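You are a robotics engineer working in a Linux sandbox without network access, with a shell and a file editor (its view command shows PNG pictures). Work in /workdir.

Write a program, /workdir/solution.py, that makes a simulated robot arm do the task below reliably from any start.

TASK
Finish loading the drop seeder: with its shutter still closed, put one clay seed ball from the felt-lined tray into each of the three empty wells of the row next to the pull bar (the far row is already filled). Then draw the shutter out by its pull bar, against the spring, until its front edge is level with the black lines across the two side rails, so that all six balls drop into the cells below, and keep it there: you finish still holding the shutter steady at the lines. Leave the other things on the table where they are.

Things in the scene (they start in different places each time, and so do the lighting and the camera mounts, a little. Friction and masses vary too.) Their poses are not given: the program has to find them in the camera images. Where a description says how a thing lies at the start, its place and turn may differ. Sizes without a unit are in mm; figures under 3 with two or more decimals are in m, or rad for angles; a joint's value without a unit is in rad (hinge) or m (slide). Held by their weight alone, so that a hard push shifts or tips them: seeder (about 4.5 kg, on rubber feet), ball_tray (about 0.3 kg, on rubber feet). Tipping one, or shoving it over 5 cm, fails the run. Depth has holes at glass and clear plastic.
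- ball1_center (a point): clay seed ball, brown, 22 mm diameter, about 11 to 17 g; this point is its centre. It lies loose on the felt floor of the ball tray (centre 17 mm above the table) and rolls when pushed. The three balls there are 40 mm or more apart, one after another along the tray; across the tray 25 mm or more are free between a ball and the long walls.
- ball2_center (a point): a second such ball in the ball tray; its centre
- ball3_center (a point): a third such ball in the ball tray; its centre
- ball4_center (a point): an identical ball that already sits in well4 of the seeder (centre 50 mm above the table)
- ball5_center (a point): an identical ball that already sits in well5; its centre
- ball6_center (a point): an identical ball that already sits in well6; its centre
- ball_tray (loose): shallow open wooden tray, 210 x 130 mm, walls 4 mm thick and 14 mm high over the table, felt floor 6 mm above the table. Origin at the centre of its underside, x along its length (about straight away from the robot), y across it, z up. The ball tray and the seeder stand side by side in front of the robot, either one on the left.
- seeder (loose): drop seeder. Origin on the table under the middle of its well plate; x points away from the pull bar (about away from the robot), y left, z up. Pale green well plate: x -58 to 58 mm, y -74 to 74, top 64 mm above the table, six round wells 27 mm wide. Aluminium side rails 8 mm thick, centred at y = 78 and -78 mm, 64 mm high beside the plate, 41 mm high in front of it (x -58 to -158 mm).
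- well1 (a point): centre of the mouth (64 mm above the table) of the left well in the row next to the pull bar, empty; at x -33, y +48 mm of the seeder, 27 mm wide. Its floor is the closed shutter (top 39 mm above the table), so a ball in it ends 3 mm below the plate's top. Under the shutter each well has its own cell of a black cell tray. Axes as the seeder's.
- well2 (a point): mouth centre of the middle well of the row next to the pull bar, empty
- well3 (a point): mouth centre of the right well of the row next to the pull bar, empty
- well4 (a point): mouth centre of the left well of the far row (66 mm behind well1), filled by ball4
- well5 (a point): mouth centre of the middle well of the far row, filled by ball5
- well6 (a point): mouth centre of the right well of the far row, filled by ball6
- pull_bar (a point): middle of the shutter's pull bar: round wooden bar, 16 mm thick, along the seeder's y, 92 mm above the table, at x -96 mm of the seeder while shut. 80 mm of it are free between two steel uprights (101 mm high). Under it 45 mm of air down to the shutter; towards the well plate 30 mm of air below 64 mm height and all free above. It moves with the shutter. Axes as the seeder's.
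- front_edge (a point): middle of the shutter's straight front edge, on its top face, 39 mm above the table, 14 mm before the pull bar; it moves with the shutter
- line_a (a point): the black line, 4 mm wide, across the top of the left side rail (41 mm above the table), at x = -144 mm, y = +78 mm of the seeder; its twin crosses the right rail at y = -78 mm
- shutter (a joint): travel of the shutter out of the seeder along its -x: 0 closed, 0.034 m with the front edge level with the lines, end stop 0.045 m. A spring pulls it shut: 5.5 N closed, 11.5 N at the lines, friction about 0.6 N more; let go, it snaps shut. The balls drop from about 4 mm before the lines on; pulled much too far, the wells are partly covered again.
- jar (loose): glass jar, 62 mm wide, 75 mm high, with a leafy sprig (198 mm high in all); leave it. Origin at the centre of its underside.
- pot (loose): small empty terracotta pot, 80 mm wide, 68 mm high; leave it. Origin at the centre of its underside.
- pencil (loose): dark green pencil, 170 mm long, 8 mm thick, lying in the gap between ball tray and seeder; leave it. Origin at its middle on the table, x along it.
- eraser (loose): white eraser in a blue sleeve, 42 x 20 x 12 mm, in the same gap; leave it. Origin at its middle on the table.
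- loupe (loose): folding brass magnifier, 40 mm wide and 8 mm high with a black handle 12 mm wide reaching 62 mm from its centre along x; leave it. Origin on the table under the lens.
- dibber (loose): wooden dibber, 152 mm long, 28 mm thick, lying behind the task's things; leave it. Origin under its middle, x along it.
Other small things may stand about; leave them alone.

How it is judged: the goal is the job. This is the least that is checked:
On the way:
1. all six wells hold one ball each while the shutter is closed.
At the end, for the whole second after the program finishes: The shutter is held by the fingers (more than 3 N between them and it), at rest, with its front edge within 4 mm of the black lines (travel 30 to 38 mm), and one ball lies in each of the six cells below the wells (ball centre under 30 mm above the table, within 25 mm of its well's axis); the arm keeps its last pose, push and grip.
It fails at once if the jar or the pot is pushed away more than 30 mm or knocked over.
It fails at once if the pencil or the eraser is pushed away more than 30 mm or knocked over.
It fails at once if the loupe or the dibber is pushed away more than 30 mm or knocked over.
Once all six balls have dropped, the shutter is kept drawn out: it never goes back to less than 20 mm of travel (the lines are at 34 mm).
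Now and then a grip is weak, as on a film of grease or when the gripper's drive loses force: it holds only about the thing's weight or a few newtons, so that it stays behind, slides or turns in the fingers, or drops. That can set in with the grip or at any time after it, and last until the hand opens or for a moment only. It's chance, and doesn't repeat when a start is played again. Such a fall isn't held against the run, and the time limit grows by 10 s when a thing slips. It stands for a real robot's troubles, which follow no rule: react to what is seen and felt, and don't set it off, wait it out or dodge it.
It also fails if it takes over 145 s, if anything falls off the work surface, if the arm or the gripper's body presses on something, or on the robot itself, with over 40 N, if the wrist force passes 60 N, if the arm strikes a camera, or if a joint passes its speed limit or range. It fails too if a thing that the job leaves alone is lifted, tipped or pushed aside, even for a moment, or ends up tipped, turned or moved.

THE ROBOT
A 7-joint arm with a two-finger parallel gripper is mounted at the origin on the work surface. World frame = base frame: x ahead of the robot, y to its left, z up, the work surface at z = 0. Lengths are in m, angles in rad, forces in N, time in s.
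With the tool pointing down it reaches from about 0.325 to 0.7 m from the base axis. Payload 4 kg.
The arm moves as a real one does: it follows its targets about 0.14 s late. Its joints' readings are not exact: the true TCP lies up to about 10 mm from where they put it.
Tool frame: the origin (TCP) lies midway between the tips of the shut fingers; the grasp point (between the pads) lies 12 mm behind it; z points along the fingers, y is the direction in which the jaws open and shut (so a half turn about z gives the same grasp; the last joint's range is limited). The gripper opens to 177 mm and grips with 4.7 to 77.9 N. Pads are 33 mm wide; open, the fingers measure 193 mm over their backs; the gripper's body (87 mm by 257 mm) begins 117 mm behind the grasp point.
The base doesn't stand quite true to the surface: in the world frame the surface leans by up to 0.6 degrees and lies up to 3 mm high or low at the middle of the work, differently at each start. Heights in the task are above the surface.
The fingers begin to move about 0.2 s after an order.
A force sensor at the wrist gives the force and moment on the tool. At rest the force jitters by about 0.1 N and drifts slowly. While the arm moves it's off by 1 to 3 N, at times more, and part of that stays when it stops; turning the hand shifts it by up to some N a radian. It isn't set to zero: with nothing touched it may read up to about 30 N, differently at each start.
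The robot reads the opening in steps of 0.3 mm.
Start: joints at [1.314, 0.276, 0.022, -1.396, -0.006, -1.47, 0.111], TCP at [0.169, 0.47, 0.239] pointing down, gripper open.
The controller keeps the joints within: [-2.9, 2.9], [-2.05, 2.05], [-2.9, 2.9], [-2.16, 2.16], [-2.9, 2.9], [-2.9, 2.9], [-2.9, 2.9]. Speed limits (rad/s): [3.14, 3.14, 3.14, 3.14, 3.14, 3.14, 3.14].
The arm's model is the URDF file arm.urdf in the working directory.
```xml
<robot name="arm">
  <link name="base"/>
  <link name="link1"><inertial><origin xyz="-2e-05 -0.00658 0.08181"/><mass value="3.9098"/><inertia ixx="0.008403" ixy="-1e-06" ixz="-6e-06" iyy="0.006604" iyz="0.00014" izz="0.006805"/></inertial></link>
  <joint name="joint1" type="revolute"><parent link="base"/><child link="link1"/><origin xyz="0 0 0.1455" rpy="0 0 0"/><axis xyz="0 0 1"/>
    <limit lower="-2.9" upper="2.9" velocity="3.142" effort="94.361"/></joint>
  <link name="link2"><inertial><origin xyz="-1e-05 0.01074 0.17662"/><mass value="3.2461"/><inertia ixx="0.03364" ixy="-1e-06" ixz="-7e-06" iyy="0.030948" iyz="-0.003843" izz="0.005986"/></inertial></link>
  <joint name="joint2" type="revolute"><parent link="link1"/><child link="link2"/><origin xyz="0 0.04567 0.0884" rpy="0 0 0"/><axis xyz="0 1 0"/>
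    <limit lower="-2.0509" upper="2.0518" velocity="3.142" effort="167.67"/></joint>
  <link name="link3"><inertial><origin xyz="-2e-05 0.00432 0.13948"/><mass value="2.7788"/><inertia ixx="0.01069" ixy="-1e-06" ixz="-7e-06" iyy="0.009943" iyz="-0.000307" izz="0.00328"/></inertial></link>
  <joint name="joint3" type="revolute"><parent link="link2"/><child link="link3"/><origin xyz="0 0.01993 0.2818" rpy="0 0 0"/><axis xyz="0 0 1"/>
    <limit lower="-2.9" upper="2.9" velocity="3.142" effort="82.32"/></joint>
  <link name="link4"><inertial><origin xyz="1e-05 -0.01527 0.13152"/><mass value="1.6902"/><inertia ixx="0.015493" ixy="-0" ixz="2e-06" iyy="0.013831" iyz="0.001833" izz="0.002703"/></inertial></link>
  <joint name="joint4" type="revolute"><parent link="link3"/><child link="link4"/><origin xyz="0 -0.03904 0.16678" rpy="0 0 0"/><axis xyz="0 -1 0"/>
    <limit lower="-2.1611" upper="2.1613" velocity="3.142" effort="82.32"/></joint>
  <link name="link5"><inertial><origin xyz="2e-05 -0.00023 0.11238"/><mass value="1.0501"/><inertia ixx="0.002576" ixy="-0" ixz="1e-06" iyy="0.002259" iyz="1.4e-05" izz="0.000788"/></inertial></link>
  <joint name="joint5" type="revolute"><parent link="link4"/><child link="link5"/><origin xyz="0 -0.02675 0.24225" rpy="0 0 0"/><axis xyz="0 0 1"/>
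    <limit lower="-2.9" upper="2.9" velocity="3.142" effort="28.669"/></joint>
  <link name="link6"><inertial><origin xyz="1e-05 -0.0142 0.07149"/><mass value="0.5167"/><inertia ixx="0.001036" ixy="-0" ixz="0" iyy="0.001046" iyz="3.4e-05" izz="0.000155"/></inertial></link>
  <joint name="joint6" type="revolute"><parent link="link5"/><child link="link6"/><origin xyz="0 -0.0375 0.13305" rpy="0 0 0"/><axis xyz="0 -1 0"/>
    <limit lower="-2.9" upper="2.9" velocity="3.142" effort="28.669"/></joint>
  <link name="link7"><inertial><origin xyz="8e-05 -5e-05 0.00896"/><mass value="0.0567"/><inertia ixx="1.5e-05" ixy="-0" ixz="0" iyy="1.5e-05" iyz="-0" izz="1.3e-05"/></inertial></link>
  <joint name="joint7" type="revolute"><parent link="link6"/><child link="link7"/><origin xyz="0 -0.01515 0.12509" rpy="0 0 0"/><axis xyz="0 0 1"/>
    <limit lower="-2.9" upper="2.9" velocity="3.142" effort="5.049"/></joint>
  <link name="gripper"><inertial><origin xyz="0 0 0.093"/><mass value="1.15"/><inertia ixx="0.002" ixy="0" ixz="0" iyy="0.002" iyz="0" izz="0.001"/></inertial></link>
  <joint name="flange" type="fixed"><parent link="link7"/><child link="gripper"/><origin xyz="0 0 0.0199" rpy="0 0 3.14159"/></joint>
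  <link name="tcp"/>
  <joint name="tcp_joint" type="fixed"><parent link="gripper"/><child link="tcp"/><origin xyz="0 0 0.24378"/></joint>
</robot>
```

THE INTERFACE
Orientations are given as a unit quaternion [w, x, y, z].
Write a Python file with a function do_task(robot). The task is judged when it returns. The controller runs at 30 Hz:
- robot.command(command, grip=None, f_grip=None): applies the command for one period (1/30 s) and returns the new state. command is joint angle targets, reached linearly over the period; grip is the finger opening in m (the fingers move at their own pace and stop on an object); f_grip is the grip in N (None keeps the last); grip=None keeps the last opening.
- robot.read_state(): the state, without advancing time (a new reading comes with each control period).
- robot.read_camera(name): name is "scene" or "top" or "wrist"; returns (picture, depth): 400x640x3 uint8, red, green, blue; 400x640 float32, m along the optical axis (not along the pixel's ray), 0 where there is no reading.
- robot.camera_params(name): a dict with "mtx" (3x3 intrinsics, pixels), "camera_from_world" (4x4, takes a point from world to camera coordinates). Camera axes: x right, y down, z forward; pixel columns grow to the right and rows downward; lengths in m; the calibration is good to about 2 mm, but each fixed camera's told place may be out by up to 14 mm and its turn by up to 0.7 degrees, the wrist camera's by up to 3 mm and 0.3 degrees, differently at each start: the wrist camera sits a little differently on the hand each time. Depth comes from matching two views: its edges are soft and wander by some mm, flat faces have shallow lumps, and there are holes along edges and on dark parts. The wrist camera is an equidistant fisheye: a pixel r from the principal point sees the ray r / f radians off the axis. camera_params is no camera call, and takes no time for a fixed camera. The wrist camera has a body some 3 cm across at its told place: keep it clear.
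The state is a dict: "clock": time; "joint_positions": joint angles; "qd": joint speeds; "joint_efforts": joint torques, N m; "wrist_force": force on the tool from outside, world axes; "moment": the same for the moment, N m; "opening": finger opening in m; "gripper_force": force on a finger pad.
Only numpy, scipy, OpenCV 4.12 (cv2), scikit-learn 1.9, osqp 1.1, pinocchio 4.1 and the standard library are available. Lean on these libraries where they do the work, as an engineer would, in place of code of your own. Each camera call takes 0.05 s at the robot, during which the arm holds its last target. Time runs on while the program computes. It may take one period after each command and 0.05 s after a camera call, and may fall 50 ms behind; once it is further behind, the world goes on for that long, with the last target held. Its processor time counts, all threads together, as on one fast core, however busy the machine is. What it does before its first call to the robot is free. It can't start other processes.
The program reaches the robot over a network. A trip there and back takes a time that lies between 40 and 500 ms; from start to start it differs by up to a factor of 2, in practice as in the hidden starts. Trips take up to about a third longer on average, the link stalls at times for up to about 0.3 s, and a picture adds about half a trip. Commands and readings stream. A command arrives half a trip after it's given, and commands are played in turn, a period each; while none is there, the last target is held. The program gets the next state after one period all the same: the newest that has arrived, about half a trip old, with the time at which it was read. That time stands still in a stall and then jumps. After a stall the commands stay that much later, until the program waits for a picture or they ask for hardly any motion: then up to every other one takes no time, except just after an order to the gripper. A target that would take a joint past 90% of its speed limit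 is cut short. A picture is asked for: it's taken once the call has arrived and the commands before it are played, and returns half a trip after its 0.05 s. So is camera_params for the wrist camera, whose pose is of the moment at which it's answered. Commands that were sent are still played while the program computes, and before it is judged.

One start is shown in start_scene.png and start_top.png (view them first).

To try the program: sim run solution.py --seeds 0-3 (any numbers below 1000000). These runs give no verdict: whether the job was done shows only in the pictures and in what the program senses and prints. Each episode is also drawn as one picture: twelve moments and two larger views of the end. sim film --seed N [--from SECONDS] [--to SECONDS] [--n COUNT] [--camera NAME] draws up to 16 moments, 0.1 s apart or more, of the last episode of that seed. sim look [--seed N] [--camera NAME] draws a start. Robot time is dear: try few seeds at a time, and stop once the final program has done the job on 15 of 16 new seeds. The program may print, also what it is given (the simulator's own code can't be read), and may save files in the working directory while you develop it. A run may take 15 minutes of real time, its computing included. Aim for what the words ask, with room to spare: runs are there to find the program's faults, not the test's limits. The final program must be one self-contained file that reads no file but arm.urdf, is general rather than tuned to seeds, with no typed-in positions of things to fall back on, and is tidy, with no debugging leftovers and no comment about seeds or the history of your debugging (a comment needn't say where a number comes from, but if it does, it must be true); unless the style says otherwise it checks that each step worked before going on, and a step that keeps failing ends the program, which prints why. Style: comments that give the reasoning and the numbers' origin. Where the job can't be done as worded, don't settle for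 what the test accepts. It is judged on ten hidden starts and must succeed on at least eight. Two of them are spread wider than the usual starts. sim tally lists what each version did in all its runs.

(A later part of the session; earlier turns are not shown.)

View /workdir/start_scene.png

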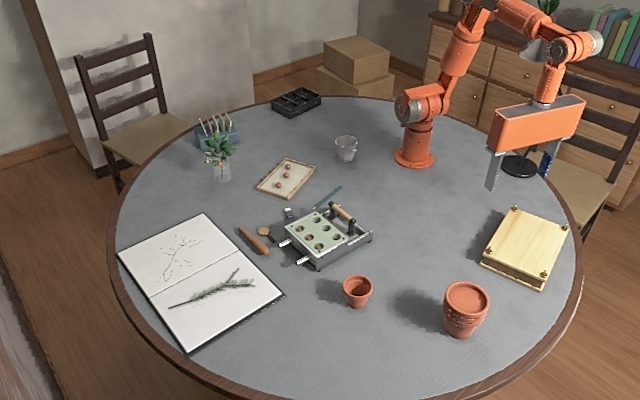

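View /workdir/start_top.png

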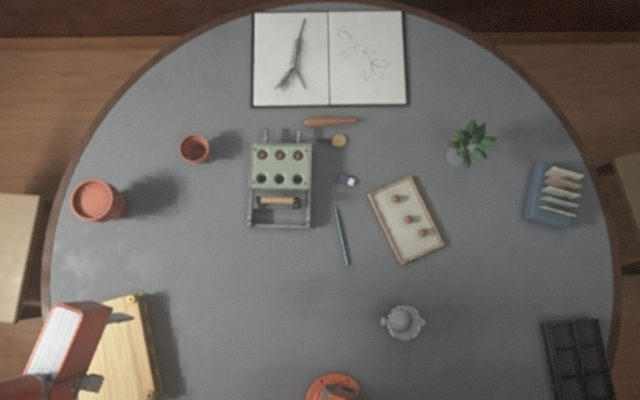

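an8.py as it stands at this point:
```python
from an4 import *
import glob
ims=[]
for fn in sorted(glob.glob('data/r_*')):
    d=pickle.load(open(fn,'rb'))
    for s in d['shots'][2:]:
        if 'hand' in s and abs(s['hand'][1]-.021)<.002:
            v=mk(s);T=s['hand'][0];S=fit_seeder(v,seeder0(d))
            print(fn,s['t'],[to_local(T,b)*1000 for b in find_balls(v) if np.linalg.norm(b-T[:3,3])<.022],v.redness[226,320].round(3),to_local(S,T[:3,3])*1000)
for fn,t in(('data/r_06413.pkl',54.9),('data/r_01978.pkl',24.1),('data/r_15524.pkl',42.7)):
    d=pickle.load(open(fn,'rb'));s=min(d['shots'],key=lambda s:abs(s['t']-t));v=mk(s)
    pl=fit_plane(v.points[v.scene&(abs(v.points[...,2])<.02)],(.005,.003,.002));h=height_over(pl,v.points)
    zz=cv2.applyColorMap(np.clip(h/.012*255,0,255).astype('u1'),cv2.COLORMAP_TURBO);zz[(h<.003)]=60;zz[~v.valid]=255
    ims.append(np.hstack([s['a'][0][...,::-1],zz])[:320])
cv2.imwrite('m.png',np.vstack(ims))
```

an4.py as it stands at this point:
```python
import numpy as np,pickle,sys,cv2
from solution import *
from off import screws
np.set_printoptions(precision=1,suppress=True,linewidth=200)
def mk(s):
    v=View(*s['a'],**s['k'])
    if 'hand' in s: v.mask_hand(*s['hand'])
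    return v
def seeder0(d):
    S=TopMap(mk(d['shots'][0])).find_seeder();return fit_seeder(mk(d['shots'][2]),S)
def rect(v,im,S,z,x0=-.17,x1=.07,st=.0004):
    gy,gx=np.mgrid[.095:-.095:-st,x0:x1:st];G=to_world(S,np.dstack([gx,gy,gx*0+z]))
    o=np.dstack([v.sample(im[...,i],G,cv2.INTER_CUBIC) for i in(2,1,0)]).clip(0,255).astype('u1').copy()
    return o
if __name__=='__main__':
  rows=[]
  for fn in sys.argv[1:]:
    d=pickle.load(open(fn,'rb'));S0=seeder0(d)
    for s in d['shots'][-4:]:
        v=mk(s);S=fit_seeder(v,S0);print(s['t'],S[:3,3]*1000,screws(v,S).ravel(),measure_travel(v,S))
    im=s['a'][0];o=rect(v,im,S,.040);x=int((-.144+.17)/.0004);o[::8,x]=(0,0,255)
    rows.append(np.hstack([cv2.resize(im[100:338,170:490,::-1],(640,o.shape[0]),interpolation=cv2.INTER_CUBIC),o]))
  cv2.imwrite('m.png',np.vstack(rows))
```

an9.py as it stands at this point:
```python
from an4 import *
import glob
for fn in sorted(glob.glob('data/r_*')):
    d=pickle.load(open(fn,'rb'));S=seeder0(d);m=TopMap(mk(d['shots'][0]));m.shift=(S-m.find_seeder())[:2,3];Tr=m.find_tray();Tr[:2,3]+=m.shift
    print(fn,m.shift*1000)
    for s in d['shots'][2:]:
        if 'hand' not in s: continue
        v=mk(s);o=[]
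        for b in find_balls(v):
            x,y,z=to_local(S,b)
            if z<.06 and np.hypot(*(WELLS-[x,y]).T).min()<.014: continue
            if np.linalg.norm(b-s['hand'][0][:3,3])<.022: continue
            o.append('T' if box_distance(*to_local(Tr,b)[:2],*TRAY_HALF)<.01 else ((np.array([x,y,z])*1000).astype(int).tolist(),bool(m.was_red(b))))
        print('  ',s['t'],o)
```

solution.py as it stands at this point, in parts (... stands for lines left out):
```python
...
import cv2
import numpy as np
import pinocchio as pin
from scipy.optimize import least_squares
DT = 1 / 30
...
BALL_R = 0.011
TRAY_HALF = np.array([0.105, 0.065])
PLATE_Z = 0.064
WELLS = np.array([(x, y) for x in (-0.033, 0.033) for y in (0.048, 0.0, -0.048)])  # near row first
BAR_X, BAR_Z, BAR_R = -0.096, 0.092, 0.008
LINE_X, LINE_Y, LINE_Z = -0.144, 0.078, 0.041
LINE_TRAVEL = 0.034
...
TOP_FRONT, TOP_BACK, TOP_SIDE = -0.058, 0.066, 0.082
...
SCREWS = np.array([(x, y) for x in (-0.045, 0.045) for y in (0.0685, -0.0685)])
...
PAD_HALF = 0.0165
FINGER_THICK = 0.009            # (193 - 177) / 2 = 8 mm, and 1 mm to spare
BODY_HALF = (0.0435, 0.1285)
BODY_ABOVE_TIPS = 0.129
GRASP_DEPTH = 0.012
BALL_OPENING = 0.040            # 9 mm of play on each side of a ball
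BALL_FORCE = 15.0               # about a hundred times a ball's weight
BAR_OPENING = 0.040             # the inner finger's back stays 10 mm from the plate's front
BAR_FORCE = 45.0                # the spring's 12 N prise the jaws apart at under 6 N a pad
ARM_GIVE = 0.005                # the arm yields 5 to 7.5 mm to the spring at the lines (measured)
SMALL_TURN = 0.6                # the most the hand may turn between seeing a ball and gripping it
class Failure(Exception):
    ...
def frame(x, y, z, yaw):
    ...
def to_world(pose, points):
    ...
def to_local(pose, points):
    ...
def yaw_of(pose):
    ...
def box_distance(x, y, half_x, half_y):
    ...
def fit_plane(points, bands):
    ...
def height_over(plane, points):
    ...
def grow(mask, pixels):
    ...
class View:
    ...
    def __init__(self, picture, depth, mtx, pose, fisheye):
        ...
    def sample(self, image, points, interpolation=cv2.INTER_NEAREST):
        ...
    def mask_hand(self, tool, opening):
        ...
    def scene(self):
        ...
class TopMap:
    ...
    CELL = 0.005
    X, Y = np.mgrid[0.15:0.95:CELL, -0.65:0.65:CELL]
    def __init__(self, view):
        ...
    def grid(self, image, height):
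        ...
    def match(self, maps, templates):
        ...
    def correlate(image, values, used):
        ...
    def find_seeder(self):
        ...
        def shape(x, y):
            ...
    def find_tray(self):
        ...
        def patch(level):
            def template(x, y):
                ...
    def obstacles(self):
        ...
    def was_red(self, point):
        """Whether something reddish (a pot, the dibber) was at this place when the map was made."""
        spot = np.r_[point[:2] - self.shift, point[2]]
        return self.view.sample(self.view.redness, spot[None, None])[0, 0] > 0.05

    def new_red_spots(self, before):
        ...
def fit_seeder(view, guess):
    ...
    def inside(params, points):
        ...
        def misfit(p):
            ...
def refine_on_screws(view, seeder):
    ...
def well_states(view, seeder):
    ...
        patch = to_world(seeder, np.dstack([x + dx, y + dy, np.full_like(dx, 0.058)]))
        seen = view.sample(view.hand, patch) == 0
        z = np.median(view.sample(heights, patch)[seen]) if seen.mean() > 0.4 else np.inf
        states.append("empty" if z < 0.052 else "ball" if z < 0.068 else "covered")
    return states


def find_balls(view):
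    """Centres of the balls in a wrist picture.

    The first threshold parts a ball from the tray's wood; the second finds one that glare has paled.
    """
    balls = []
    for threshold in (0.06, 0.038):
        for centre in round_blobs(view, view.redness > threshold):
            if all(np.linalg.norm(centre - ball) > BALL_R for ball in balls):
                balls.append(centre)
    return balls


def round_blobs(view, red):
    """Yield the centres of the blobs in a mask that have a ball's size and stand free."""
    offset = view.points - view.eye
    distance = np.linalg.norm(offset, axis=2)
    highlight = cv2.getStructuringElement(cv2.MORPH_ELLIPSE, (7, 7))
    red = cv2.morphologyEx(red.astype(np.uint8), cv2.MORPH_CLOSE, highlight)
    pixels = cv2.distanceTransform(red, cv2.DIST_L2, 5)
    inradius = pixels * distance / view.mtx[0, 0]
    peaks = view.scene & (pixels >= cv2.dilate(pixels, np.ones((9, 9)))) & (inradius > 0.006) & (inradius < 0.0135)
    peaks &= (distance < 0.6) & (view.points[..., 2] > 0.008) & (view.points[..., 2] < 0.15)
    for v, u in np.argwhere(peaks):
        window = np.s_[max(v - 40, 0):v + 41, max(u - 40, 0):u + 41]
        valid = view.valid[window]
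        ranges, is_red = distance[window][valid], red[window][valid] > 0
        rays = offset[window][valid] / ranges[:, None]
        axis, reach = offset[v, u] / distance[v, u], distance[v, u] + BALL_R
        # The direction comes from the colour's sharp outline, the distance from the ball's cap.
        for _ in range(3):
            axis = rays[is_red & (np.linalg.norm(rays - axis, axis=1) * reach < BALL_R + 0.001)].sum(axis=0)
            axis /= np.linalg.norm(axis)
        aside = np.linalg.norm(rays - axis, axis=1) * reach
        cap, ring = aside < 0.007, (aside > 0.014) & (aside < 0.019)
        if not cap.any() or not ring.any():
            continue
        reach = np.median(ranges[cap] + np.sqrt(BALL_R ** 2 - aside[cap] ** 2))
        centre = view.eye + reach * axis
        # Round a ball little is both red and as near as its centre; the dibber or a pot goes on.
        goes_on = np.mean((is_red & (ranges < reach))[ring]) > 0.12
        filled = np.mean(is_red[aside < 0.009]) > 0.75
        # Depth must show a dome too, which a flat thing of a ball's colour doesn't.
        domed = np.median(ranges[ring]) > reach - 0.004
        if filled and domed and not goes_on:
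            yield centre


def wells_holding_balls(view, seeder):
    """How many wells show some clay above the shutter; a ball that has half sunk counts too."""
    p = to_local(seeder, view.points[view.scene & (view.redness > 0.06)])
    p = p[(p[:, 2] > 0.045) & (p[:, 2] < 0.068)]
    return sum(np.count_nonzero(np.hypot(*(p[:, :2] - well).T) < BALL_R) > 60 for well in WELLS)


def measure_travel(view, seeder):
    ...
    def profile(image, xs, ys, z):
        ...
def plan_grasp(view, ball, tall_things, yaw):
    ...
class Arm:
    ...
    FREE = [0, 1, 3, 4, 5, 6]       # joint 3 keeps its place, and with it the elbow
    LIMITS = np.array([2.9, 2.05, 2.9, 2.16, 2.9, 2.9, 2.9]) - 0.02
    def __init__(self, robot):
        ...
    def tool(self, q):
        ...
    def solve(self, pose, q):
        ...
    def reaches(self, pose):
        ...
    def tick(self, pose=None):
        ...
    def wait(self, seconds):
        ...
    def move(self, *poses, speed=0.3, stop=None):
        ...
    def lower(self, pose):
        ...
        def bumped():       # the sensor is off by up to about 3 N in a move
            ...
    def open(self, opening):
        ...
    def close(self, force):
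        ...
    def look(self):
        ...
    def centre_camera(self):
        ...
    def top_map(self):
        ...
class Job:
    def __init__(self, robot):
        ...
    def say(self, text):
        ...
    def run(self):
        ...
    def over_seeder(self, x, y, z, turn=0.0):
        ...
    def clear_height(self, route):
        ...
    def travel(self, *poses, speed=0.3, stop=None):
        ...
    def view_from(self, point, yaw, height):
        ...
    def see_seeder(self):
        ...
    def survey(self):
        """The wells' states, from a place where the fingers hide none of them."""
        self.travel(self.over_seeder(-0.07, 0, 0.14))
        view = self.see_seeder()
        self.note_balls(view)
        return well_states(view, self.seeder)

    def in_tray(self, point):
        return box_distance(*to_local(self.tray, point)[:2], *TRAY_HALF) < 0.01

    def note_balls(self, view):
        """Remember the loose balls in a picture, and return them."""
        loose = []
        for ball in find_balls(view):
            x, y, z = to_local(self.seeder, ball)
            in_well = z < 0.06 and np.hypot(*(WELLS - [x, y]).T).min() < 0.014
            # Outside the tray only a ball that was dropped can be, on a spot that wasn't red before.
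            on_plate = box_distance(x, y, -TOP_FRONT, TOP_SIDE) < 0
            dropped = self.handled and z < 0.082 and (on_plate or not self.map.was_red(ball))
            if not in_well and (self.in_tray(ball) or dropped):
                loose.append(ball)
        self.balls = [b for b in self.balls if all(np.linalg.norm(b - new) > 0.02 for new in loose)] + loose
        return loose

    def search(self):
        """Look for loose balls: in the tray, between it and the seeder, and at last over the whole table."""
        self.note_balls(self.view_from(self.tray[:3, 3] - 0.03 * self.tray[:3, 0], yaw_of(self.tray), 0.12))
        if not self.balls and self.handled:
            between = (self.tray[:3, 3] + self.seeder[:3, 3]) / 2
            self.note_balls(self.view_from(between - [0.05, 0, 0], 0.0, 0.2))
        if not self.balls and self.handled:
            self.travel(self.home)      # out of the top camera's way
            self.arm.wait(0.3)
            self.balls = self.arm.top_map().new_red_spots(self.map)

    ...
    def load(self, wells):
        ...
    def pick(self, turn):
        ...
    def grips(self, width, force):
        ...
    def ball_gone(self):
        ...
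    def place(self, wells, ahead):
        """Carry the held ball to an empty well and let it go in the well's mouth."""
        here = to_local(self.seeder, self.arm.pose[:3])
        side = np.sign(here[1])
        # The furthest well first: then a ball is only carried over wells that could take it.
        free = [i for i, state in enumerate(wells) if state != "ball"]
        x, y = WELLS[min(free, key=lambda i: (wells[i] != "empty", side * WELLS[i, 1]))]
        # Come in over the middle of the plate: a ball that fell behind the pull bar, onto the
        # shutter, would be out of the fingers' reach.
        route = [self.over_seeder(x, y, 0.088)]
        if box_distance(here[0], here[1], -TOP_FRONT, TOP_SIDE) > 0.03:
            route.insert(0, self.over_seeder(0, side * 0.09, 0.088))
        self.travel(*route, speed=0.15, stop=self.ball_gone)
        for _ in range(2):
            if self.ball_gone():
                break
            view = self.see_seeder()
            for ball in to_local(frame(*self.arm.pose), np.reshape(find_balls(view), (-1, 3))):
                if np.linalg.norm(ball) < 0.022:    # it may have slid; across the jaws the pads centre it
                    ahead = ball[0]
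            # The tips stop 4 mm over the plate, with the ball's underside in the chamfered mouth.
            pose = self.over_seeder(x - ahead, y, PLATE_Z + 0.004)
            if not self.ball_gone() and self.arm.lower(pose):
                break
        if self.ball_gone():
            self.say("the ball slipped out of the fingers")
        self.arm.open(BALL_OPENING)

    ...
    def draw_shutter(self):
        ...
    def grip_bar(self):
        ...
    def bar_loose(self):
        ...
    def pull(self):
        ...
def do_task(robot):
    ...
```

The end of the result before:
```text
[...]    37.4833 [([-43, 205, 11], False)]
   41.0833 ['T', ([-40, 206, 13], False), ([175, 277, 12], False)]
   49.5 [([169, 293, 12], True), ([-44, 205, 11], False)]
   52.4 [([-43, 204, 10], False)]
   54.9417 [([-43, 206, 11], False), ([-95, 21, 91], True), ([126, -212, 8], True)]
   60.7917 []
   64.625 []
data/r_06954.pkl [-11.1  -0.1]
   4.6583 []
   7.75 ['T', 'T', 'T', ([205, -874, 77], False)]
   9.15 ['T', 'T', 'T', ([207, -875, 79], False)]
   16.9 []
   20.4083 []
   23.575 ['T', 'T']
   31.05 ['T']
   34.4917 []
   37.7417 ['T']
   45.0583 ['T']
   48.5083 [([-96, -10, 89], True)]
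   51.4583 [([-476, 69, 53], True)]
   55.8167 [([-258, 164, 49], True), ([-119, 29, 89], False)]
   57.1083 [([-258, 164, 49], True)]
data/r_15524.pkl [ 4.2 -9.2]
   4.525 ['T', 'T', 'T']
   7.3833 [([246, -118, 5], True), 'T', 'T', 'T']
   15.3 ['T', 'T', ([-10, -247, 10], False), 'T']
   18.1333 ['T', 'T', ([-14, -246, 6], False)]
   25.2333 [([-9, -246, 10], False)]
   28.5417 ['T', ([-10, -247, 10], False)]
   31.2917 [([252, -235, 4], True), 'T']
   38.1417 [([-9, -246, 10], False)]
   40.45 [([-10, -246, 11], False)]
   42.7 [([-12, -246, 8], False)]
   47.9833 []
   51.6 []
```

```bash
cd /workdir; cat > ed4.py <<'E'
s=open('solution.py').read()
def rep(a,b):
    global s
    assert s.count(a)==1,(s.count(a),a)
    s=s.replace(a,b)
def between(a,b,new):
    global s
    i=s.index(a);j=s.index(b,i);s=s[:i]+new+s[j:]
between('def find_balls','def wells_holding','''def find_balls(view):
    """(centre, whether it stands alone) for each thing in a wrist picture that looks like a ball.

    The first threshold parts a ball from the tray's wood; the second finds one that glare has paled.
    """
    balls = []
    for threshold in (0.06, 0.038):
        for centre, alone in round_blobs(view, view.redness > threshold):
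            if all(np.linalg.norm(centre - other) > BALL_R for other, _ in balls):
                balls.append((centre, alone))
    return balls


def round_blobs(view, red):
    """Yield (centre, alone) for the domed blobs of a ball's size in a mask."""
    offset = view.points - view.eye
    distance = np.linalg.norm(offset, axis=2)
    highlight = cv2.getStructuringElement(cv2.MORPH_ELLIPSE, (7, 7))
    red = cv2.morphologyEx(red.astype(np.uint8), cv2.MORPH_CLOSE, highlight)
    pixels = cv2.distanceTransform(red, cv2.DIST_L2, 5)
    inradius = pixels * distance / view.mtx[0, 0]
    peaks = view.scene & (pixels >= cv2.dilate(pixels, np.ones((9, 9))))
    peaks &= (inradius > 0.006) & (inradius < 0.0135) & (distance < 0.55)
    peaks &= (view.points[..., 2] > 0.008) & (view.points[..., 2] < 0.15)
    for v, u in np.argwhere(peaks):
        window = np.s_[max(v - 40, 0):v + 41, max(u - 40, 0):u + 41]
        valid = view.valid[window]
        ranges, is_red = distance[window][valid], red[window][valid] > 0
        rays = offset[window][valid] / ranges[:, None]
        axis, reach = offset[v, u] / distance[v, u], distance[v, u] + BALL_R
        # The direction comes from the colour's sharp outline, the distance from the ball's cap.
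        for _ in range(3):
            axis = rays[is_red & (np.linalg.norm(rays - axis, axis=1) * reach < BALL_R + 0.001)].sum(axis=0)
            axis /= np.linalg.norm(axis)
        aside = np.linalg.norm(rays - axis, axis=1) * reach
        cap = aside < 0.007
        ring = (aside > 0.014) & (aside < 0.021) & ~view.hand[window][valid]
        if not cap.any() or not ring.any():
            continue
        reach = np.median(ranges[cap] + np.sqrt(BALL_R ** 2 - aside[cap] ** 2))
        centre = view.eye + reach * axis
        if np.mean(is_red[aside < 0.009]) > 0.75 and np.median(ranges[ring]) > reach - 0.002:
            # The dibber's end is round and brown too, but its wood goes on at the same height.
            goes_on = (view.redness[window][valid] > 0.03) & (view.points[window][valid][:, 2] > centre[2] + 0.005)
            yield centre, np.mean(goes_on[ring]) < 0.02


''')
between('    def in_tray','    def search','''    def in_tray(self, point):
        return box_distance(*to_local(self.tray, point)[:2], *TRAY_HALF) < 0

    def note_balls(self, view):
        """Remember the loose balls in a picture, and return them."""
        loose = []
        for ball, alone in find_balls(view):
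            x, y, z = to_local(self.seeder, ball)
            in_well = z < 0.06 and np.hypot(*(WELLS - [x, y]).T).min() < 0.014
            # Outside the tray there are look-alikes, which must not be touched.  A stray ball
            # stands alone, no higher than on the plate, on a spot that wasn't red at the start.
            on_plate = box_distance(x, y, -TOP_FRONT, TOP_SIDE) < 0
            stray = self.handled and alone and z < 0.082 and (on_plate or not self.map.was_red(ball))
            if self.in_tray(ball) or (stray and not in_well):
                loose.append(ball)
        self.balls = [b for b in self.balls if all(np.linalg.norm(b - new) > 0.02 for new in loose)] + loose
        return loose

''')
rep('''            for ball in to_local(frame(*self.arm.pose), np.reshape(find_balls(view), (-1, 3))):
                if np.linalg.norm(ball) < 0.022:    # it may have slid; across the jaws the pads centre it
                    ahead = ball[0]
''','''            for ball, _ in find_balls(view):
                held = to_local(frame(*self.arm.pose), ball)
                if np.linalg.norm(held) < 0.022:    # it may have slid; across the jaws the pads centre it
                    ahead = held[0]
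''')
rep('[0, 0] > 0.05','[0, 0] > 0.04')
open('solution.py','w').write(s)
E
python3 ed4.py; sed -i 's/for b in find_balls(v)/for b,al in find_balls(v)/' an8.py an9.py; sed -i 's/bool(m.was_red(b))/"red" if m.was_red(b) else "new","alone" if al else "-"/; s/TRAY_HALF)<.01/TRAY_HALF)<0/' an9.py; python3 an8.py; python3 an9.py
```

```text
data/r_01978.pkl 20.0083 [array([ 0.4,  0.3, -5.6])] 0.057 [-34.8 -49.3  88.1]
data/r_01978.pkl 47.5167 [array([ 0.1,  0.1, -6.8])] 0.071 [-31.4  49.9  87.9]
data/r_06413.pkl 33.5667 [array([ 0.7, -0.2, -7.5])] 0.134 [-32.8 -47.2  88.1]
data/r_06413.pkl 60.7917 [array([ 0.2, -0.3, -8.1])] 0.13 [-31.4  47.4  87.3]
data/r_06954.pkl 16.9 [array([ 0.7, -0.2, -7.2])] 0.13 [-33.   48.2  87.9]
data/r_06954.pkl 31.05 [array([ 1.3, -0.1, -7.7])] 0.123 [-32.6  -0.5  88. ]
data/r_06954.pkl 45.0583 [array([ 1.1, -0.4, -7.7])] 0.122 [-33.8 -46.2  87.4]
data/r_15524.pkl 25.2333 [array([ 0.4, -0.3, -7.1])] 0.061 [-33.7  47.3  87.5]
data/r_15524.pkl 47.9833 [array([ 0.4,  0.2, -7.1])] 0.069 [-33.8 -47.8  88. ]
data/r_00750.pkl [-11.4  -4.4]
   4.75 [([-96, 13, 89], 'red', '-'), ([-96, 1, 89], 'red', '-'), ([-96, -13, 89], 'red', '-')]
   7.8333 [([-488, 202, 51], 'red', 'alone'), ([-94, -29, 89], 'red', '-'), ([-93, 28, 89], 'red', '-'), ([-93, 11, 89], 'red', '-'), ([-92, 0, 89], 'red', '-'), ([-92, -10, 89], 'red', '-')]
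   12.4917 [([-487, 199, 51], 'red', 'alone'), ([-122, 28, 89], 'new', '-'), ([-121, -31, 89], 'new', '-')]
   13.9083 [([-489, 199, 50], 'red', 'alone'), ([-126, 27, 89], 'new', '-')]
data/r_01978.pkl [  5.6 -29.5]
   5.775 [([174, -46, 13], 'red', '-'), ([166, -56, 13], 'red', '-'), ([150, -70, 11], 'red', '-'), ([140, -79, 10], 'red', '-'), ([131, -87, 10], 'red', '-'), ([-97, 31, 89], 'red', '-'), ([-97, 20, 89], 'red', '-'), ([-97, 9, 89], 'red', '-'), 'T']
   8.4667 ['T', 'T', 'T']
   10.1083 ['T', 'T', 'T']
   12.8083 ['T', 'T', 'T', ([222, -9, 23], 'red', '-'), ([207, -21, 22], 'red', '-'), ([184, -41, 21], 'red', '-')]
   20.0083 [([169, -49, 12], 'red', '-'), ([160, -60, 12], 'red', '-'), ([147, -72, 11], 'red', '-'), ([134, -84, 9], 'red', '-'), 'T']
   24.0667 [([161, -58, 13], 'red', '-'), ([141, -78, 10], 'red', '-'), ([132, -86, 10], 'red', '-'), ([153, -67, 12], 'red', '-'), 'T', ([-95, 13, 89], 'red', '-'), ([-95, 2, 89], 'red', '-'), ([-95, -8, 89], 'red', '-')]
   27.075 [([222, -3, 17], 'red', '-'), ([209, -11, 17], 'red', '-'), 'T', 'T']
   33.8333 [([160, -60, 12], 'red', '-'), ([145, -75, 11], 'red', '-'), ([136, -83, 10], 'red', '-'), 'T']
   37.925 [([161, -57, 13], 'red', '-'), ([153, -66, 12], 'red', '-'), ([140, -78, 10], 'red', '-'), ([131, -86, 10], 'red', '-'), ([-96, 11, 89], 'red', '-'), 'T', ([-95, -8, 89], 'red', '-')]
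   40.8917 [([136, -85, 15], 'red', '-'), ([174, -51, 18], 'red', '-'), ([189, -38, 19], 'red', '-'), ([203, -26, 21], 'red', '-'), 'T']
   47.5167 [([167, -54, 14], 'red', '-'), ([158, -62, 13], 'red', '-'), ([143, -77, 12], 'red', '-'), 'T', ([129, -91, 10], 'red', '-')]
   51.575 [([160, -58, 12], 'red', '-'), ([148, -71, 11], 'red', '-'), ([140, -79, 10], 'red', '-'), 'T', ([-96, 13, 89], 'red', '-'), ([-96, 1, 89], 'red', '-'), ([-96, -9, 89], 'red', '-')]
   54.7 [([150, -68, 12], 'red', '-'), ([159, -60, 13], 'red', '-'), ([169, -50, 14], 'red', '-'), ([180, -40, 15], 'red', '-'), ([193, -28, 16], 'red', '-'), ([-92, -25, 89], 'red', '-'), ([203, -18, 18], 'red', '-'), ([212, -10, 18], 'red', '-'), ([-92, -14, 89], 'red', '-'), ([-92, -3, 89], 'red', '-'), ([-92, 15, 89], 'red', '-'), ([-92, 32, 89], 'red', '-')]
   59.4333 [([174, -44, 14], 'red', '-'), ([184, -35, 15], 'red', '-'), ([199, -21, 17], 'red', '-'), ([208, -12, 17], 'red', '-'), ([-120, -24, 88], 'new', '-'), ([135, -84, 10], 'red', '-'), ([150, -68, 11], 'red', '-'), 'T', ([-120, 33, 89], 'new', '-')]
   60.9 [([139, -79, 10], 'red', '-'), ([163, -54, 13], 'red', '-'), ([172, -46, 14], 'red', '-'), ([180, -39, 15], 'red', '-'), ([196, -24, 15], 'red', '-'), ([-126, -24, 88], 'new', '-'), ([209, -11, 18], 'red', '-'), 'T']
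   62.3583 [([141, -77, 11], 'red', '-'), ([164, -54, 12], 'red', '-'), ([175, -43, 14], 'red', '-'), ([197, -23, 16], 'red', '-'), ([205, -14, 17], 'red', '-'), ([-127, -23, 88], 'new', '-'), ([-126, 31, 88], 'new', '-'), 'T']
data/r_06413.pkl [-5.  -3.7]
   6.1333 [([168, 294, 11], 'red', '-'), ([168, 308, 12], 'red', '-'), ([167, 319, 13], 'red', '-'), ([166, 333, 14], 'red', '-'), ([163, 373, 16], 'red', '-'), ([-97, 18, 88], 'red', '-'), ([-97, 6, 89], 'red', '-'), ([-97, -4, 89], 'red', '-')]
   9.7417 [([-97, 902, 115], 'red', '-'), ([-100, 876, 122], 'red', '-'), 'T', 'T', 'T', ([-307, 805, 56], 'red', '-')]
   11.3833 ['T', 'T', 'T', ([-307, 807, 58], 'red', '-'), ([-222, 640, 4], 'new', '-')]
   20.975 [([168, 294, 11], 'red', '-'), ([167, 316, 13], 'red', '-'), ([166, 336, 14], 'red', '-'), ([163, 364, 16], 'red', '-'), ([162, 377, 17], 'red', '-'), ([-45, 205, 10], 'new', 'alone'), ([-98, 7, 89], 'red', '-'), ([-97, -3, 89], 'red', '-')]
   24.625 ['T', ([-39, 204, 11], 'new', 'alone'), 'T']
   33.5667 [([168, 298, 13], 'red', '-'), ([167, 320, 14], 'red', '-'), ([166, 335, 15], 'red', '-'), ([165, 347, 17], 'red', '-'), ([164, 360, 18], 'red', '-'), ([163, 375, 19], 'red', '-'), ([-45, 204, 11], 'new', 'alone')]
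   37.4833 [([170, 294, 13], 'red', '-'), ([170, 310, 14], 'red', '-'), ([168, 325, 16], 'red', '-'), ([168, 342, 16], 'red', '-'), ([-43, 205, 11], 'new', 'alone'), ([-95, 10, 89], 'red', '-'), ([-95, 0, 89], 'red', '-'), ([-95, -12, 89], 'red', '-')]
   41.0833 ['T', ([-40, 206, 13], 'new', 'alone'), ([175, 277, 12], 'new', 'alone'), ([126, 244, 7], 'red', '-')]
   49.5 [([169, 293, 12], 'red', '-'), ([168, 309, 14], 'red', '-'), ([167, 325, 16], 'red', '-'), ([166, 338, 17], 'red', '-'), ([163, 378, 20], 'red', '-'), ([-44, 205, 11], 'new', 'alone')]
   52.4 [([170, 295, 12], 'red', '-'), ([170, 307, 13], 'red', '-'), ([168, 328, 16], 'red', '-'), ([167, 348, 17], 'red', '-'), ([166, 364, 17], 'red', '-'), ([164, 377, 18], 'red', '-'), ([-43, 204, 10], 'new', 'alone'), ([-96, 11, 89], 'red', '-'), ([-96, 0, 89], 'red', '-'), ([-96, -11, 89], 'red', '-')]
   54.9417 [([-43, 206, 11], 'new', 'alone'), ([-93, -24, 91], 'red', '-'), ([-93, -10, 90], 'red', '-'), ([-94, 10, 90], 'red', '-'), ([-95, 21, 91], 'red', '-'), ([126, -212, 8], 'red', '-')]
   60.7917 [([169, 296, 12], 'red', '-'), ([168, 313, 14], 'red', '-'), ([167, 327, 15], 'red', '-'), ([166, 345, 17], 'red', '-'), ([162, 394, 21], 'red', '-')]
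   64.625 [([168, 294, 12], 'red', '-'), ([167, 318, 14], 'red', '-'), ([166, 339, 15], 'red', '-'), ([163, 367, 17], 'red', '-'), ([162, 384, 19], 'red', '-'), ([-98, 14, 89], 'red', '-'), ([-97, 2, 89], 'red', '-'), ([-98, -8, 89], 'red', '-')]
data/r_06954.pkl [-11.1  -0.1]
   4.6583 [([-97, 8, 88], 'red', '-'), ([-97, -12, 89], 'red', '-')]
   7.75 ['T', 'T', 'T', ([205, -874, 77], 'red', '-')]
   9.15 ['T', 'T', 'T', ([207, -874, 78], 'red', '-')]
   16.9 []
   20.4083 [([-96, 7, 89], 'red', '-'), ([-96, -4, 89], 'red', '-')]
   23.575 ['T', 'T']
   31.05 []
   34.4917 [([-96, 10, 89], 'red', '-'), ([-96, -1, 89], 'red', '-'), ([-97, -12, 89], 'red', '-')]
   37.7417 [([308, -279, 11], 'red', '-'), ([311, -291, 10], 'red', '-'), ([314, -303, 9], 'red', '-'), ([319, -320, 9], 'red', '-'), ([322, -332, 7], 'red', '-'), ([304, -266, 12], 'red', '-'), ([326, -345, 6], 'red', '-'), 'T']
   45.0583 ['T']
   48.5083 [([-96, -4, 89], 'red', '-'), ([-97, 12, 90], 'red', '-'), ([-97, -15, 89], 'red', '-')]
   51.4583 [([-476, 69, 53], 'red', 'alone'), ([-93, 26, 89], 'red', '-'), ([-93, 9, 89], 'red', '-'), ([-92, -27, 89], 'red', '-'), ([-93, -2, 89], 'red', '-'), ([-93, -14, 89], 'red', '-'), ([-93, -38, 89], 'new', '-')]
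   55.8167 [([-258, 164, 49], 'red', '-'), ([-119, 29, 89], 'new', '-'), ([-119, -30, 89], 'new', '-'), ([-259, 181, 46], 'new', '-'), ([-474, 68, 51], 'red', 'alone')]
   57.1083 [([-258, 164, 49], 'red', '-'), ([-126, 28, 89], 'new', '-'), ([-126, -31, 90], 'new', '-'), ([-259, 183, 45], 'new', '-'), ([-474, 68, 52], 'red', 'alone')]
data/r_15524.pkl [ 4.2 -9.2]
   4.525 [([-96, 23, 89], 'red', '-'), ([-96, 11, 89], 'red', '-'), ([-96, 0, 89], 'red', '-')]
   7.3833 [([246, -118, 5], 'red', 'alone'), 'T', 'T', 'T', ([0, -796, 70], 'new', '-')]
   15.3 [([-10, -247, 10], 'new', 'alone'), ([-96, 12, 88], 'red', '-'), ([-97, 0, 88], 'red', '-'), ([-97, -12, 89], 'red', '-')]
   18.1333 [([252, -237, 4], 'red', '-'), ([251, -225, 4], 'red', '-'), ([251, -199, 5], 'red', '-'), ([248, -161, 9], 'red', '-'), ([247, -145, 10], 'red', '-'), 'T', 'T', ([-14, -246, 6], 'new', 'alone'), ([250, -187, 8], 'red', '-')]
   25.2333 [([-9, -246, 10], 'new', 'alone'), 'T']
   28.5417 [([-10, -247, 10], 'new', 'alone'), ([-96, 12, 89], 'red', '-'), ([-96, 1, 88], 'red', '-'), ([-97, -10, 89], 'red', '-')]
   31.2917 [([252, -235, 4], 'red', '-'), ([251, -223, 5], 'red', '-'), ([250, -201, 7], 'red', '-'), ([251, -187, 7], 'red', '-'), ([250, -161, 10], 'red', '-'), ([249, -148, 10], 'red', '-'), 'T', ([-15, -247, 7], 'new', 'alone')]
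   38.1417 [([188, 171, 15], 'red', '-'), ([-9, -246, 10], 'new', 'alone'), 'T', 'T']
   40.45 [([-10, -246, 11], 'new', 'alone'), ([-96, 15, 89], 'red', '-'), ([-97, 3, 89], 'red', '-'), ([-97, -7, 89], 'red', '-')]
   42.7 [([-12, -246, 8], 'new', 'alone')]
   47.9833 ['T', 'T']
   51.6 [([-96, 13, 89], 'red', '-'), ([-97, 0, 89], 'red', '-'), ([-97, -11, 89], 'red', '-')]
```

```bash
cd /workdir; cat > an10.py <<'E'
from an4 import *
ims=[]
for fn,t in(('data/r_06413.pkl',41.08),('data/r_15524.pkl',7.38),('data/r_01978.pkl',51.57),('data/r_15524.pkl',47.98)):
    d=pickle.load(open(fn,'rb'));s=min(d['shots'],key=lambda s:abs(s['t']-t));v=mk(s);im=s['a'][0][...,::-1].copy()
    V,U=np.indices((400,640))
    for b,al in find_balls(v):
        c=(int(v.sample(U,b[None,None])[0,0]),int(v.sample(V,b[None,None])[0,0]));cv2.circle(im,c,18,(0,255,0) if al else (255,0,0),1)
    ims.append(im)
cv2.imwrite('m.png',np.vstack([np.hstack(ims[:2]),np.hstack(ims[2:])]))
E
python3 an10.py
```

View /workdir/m.png

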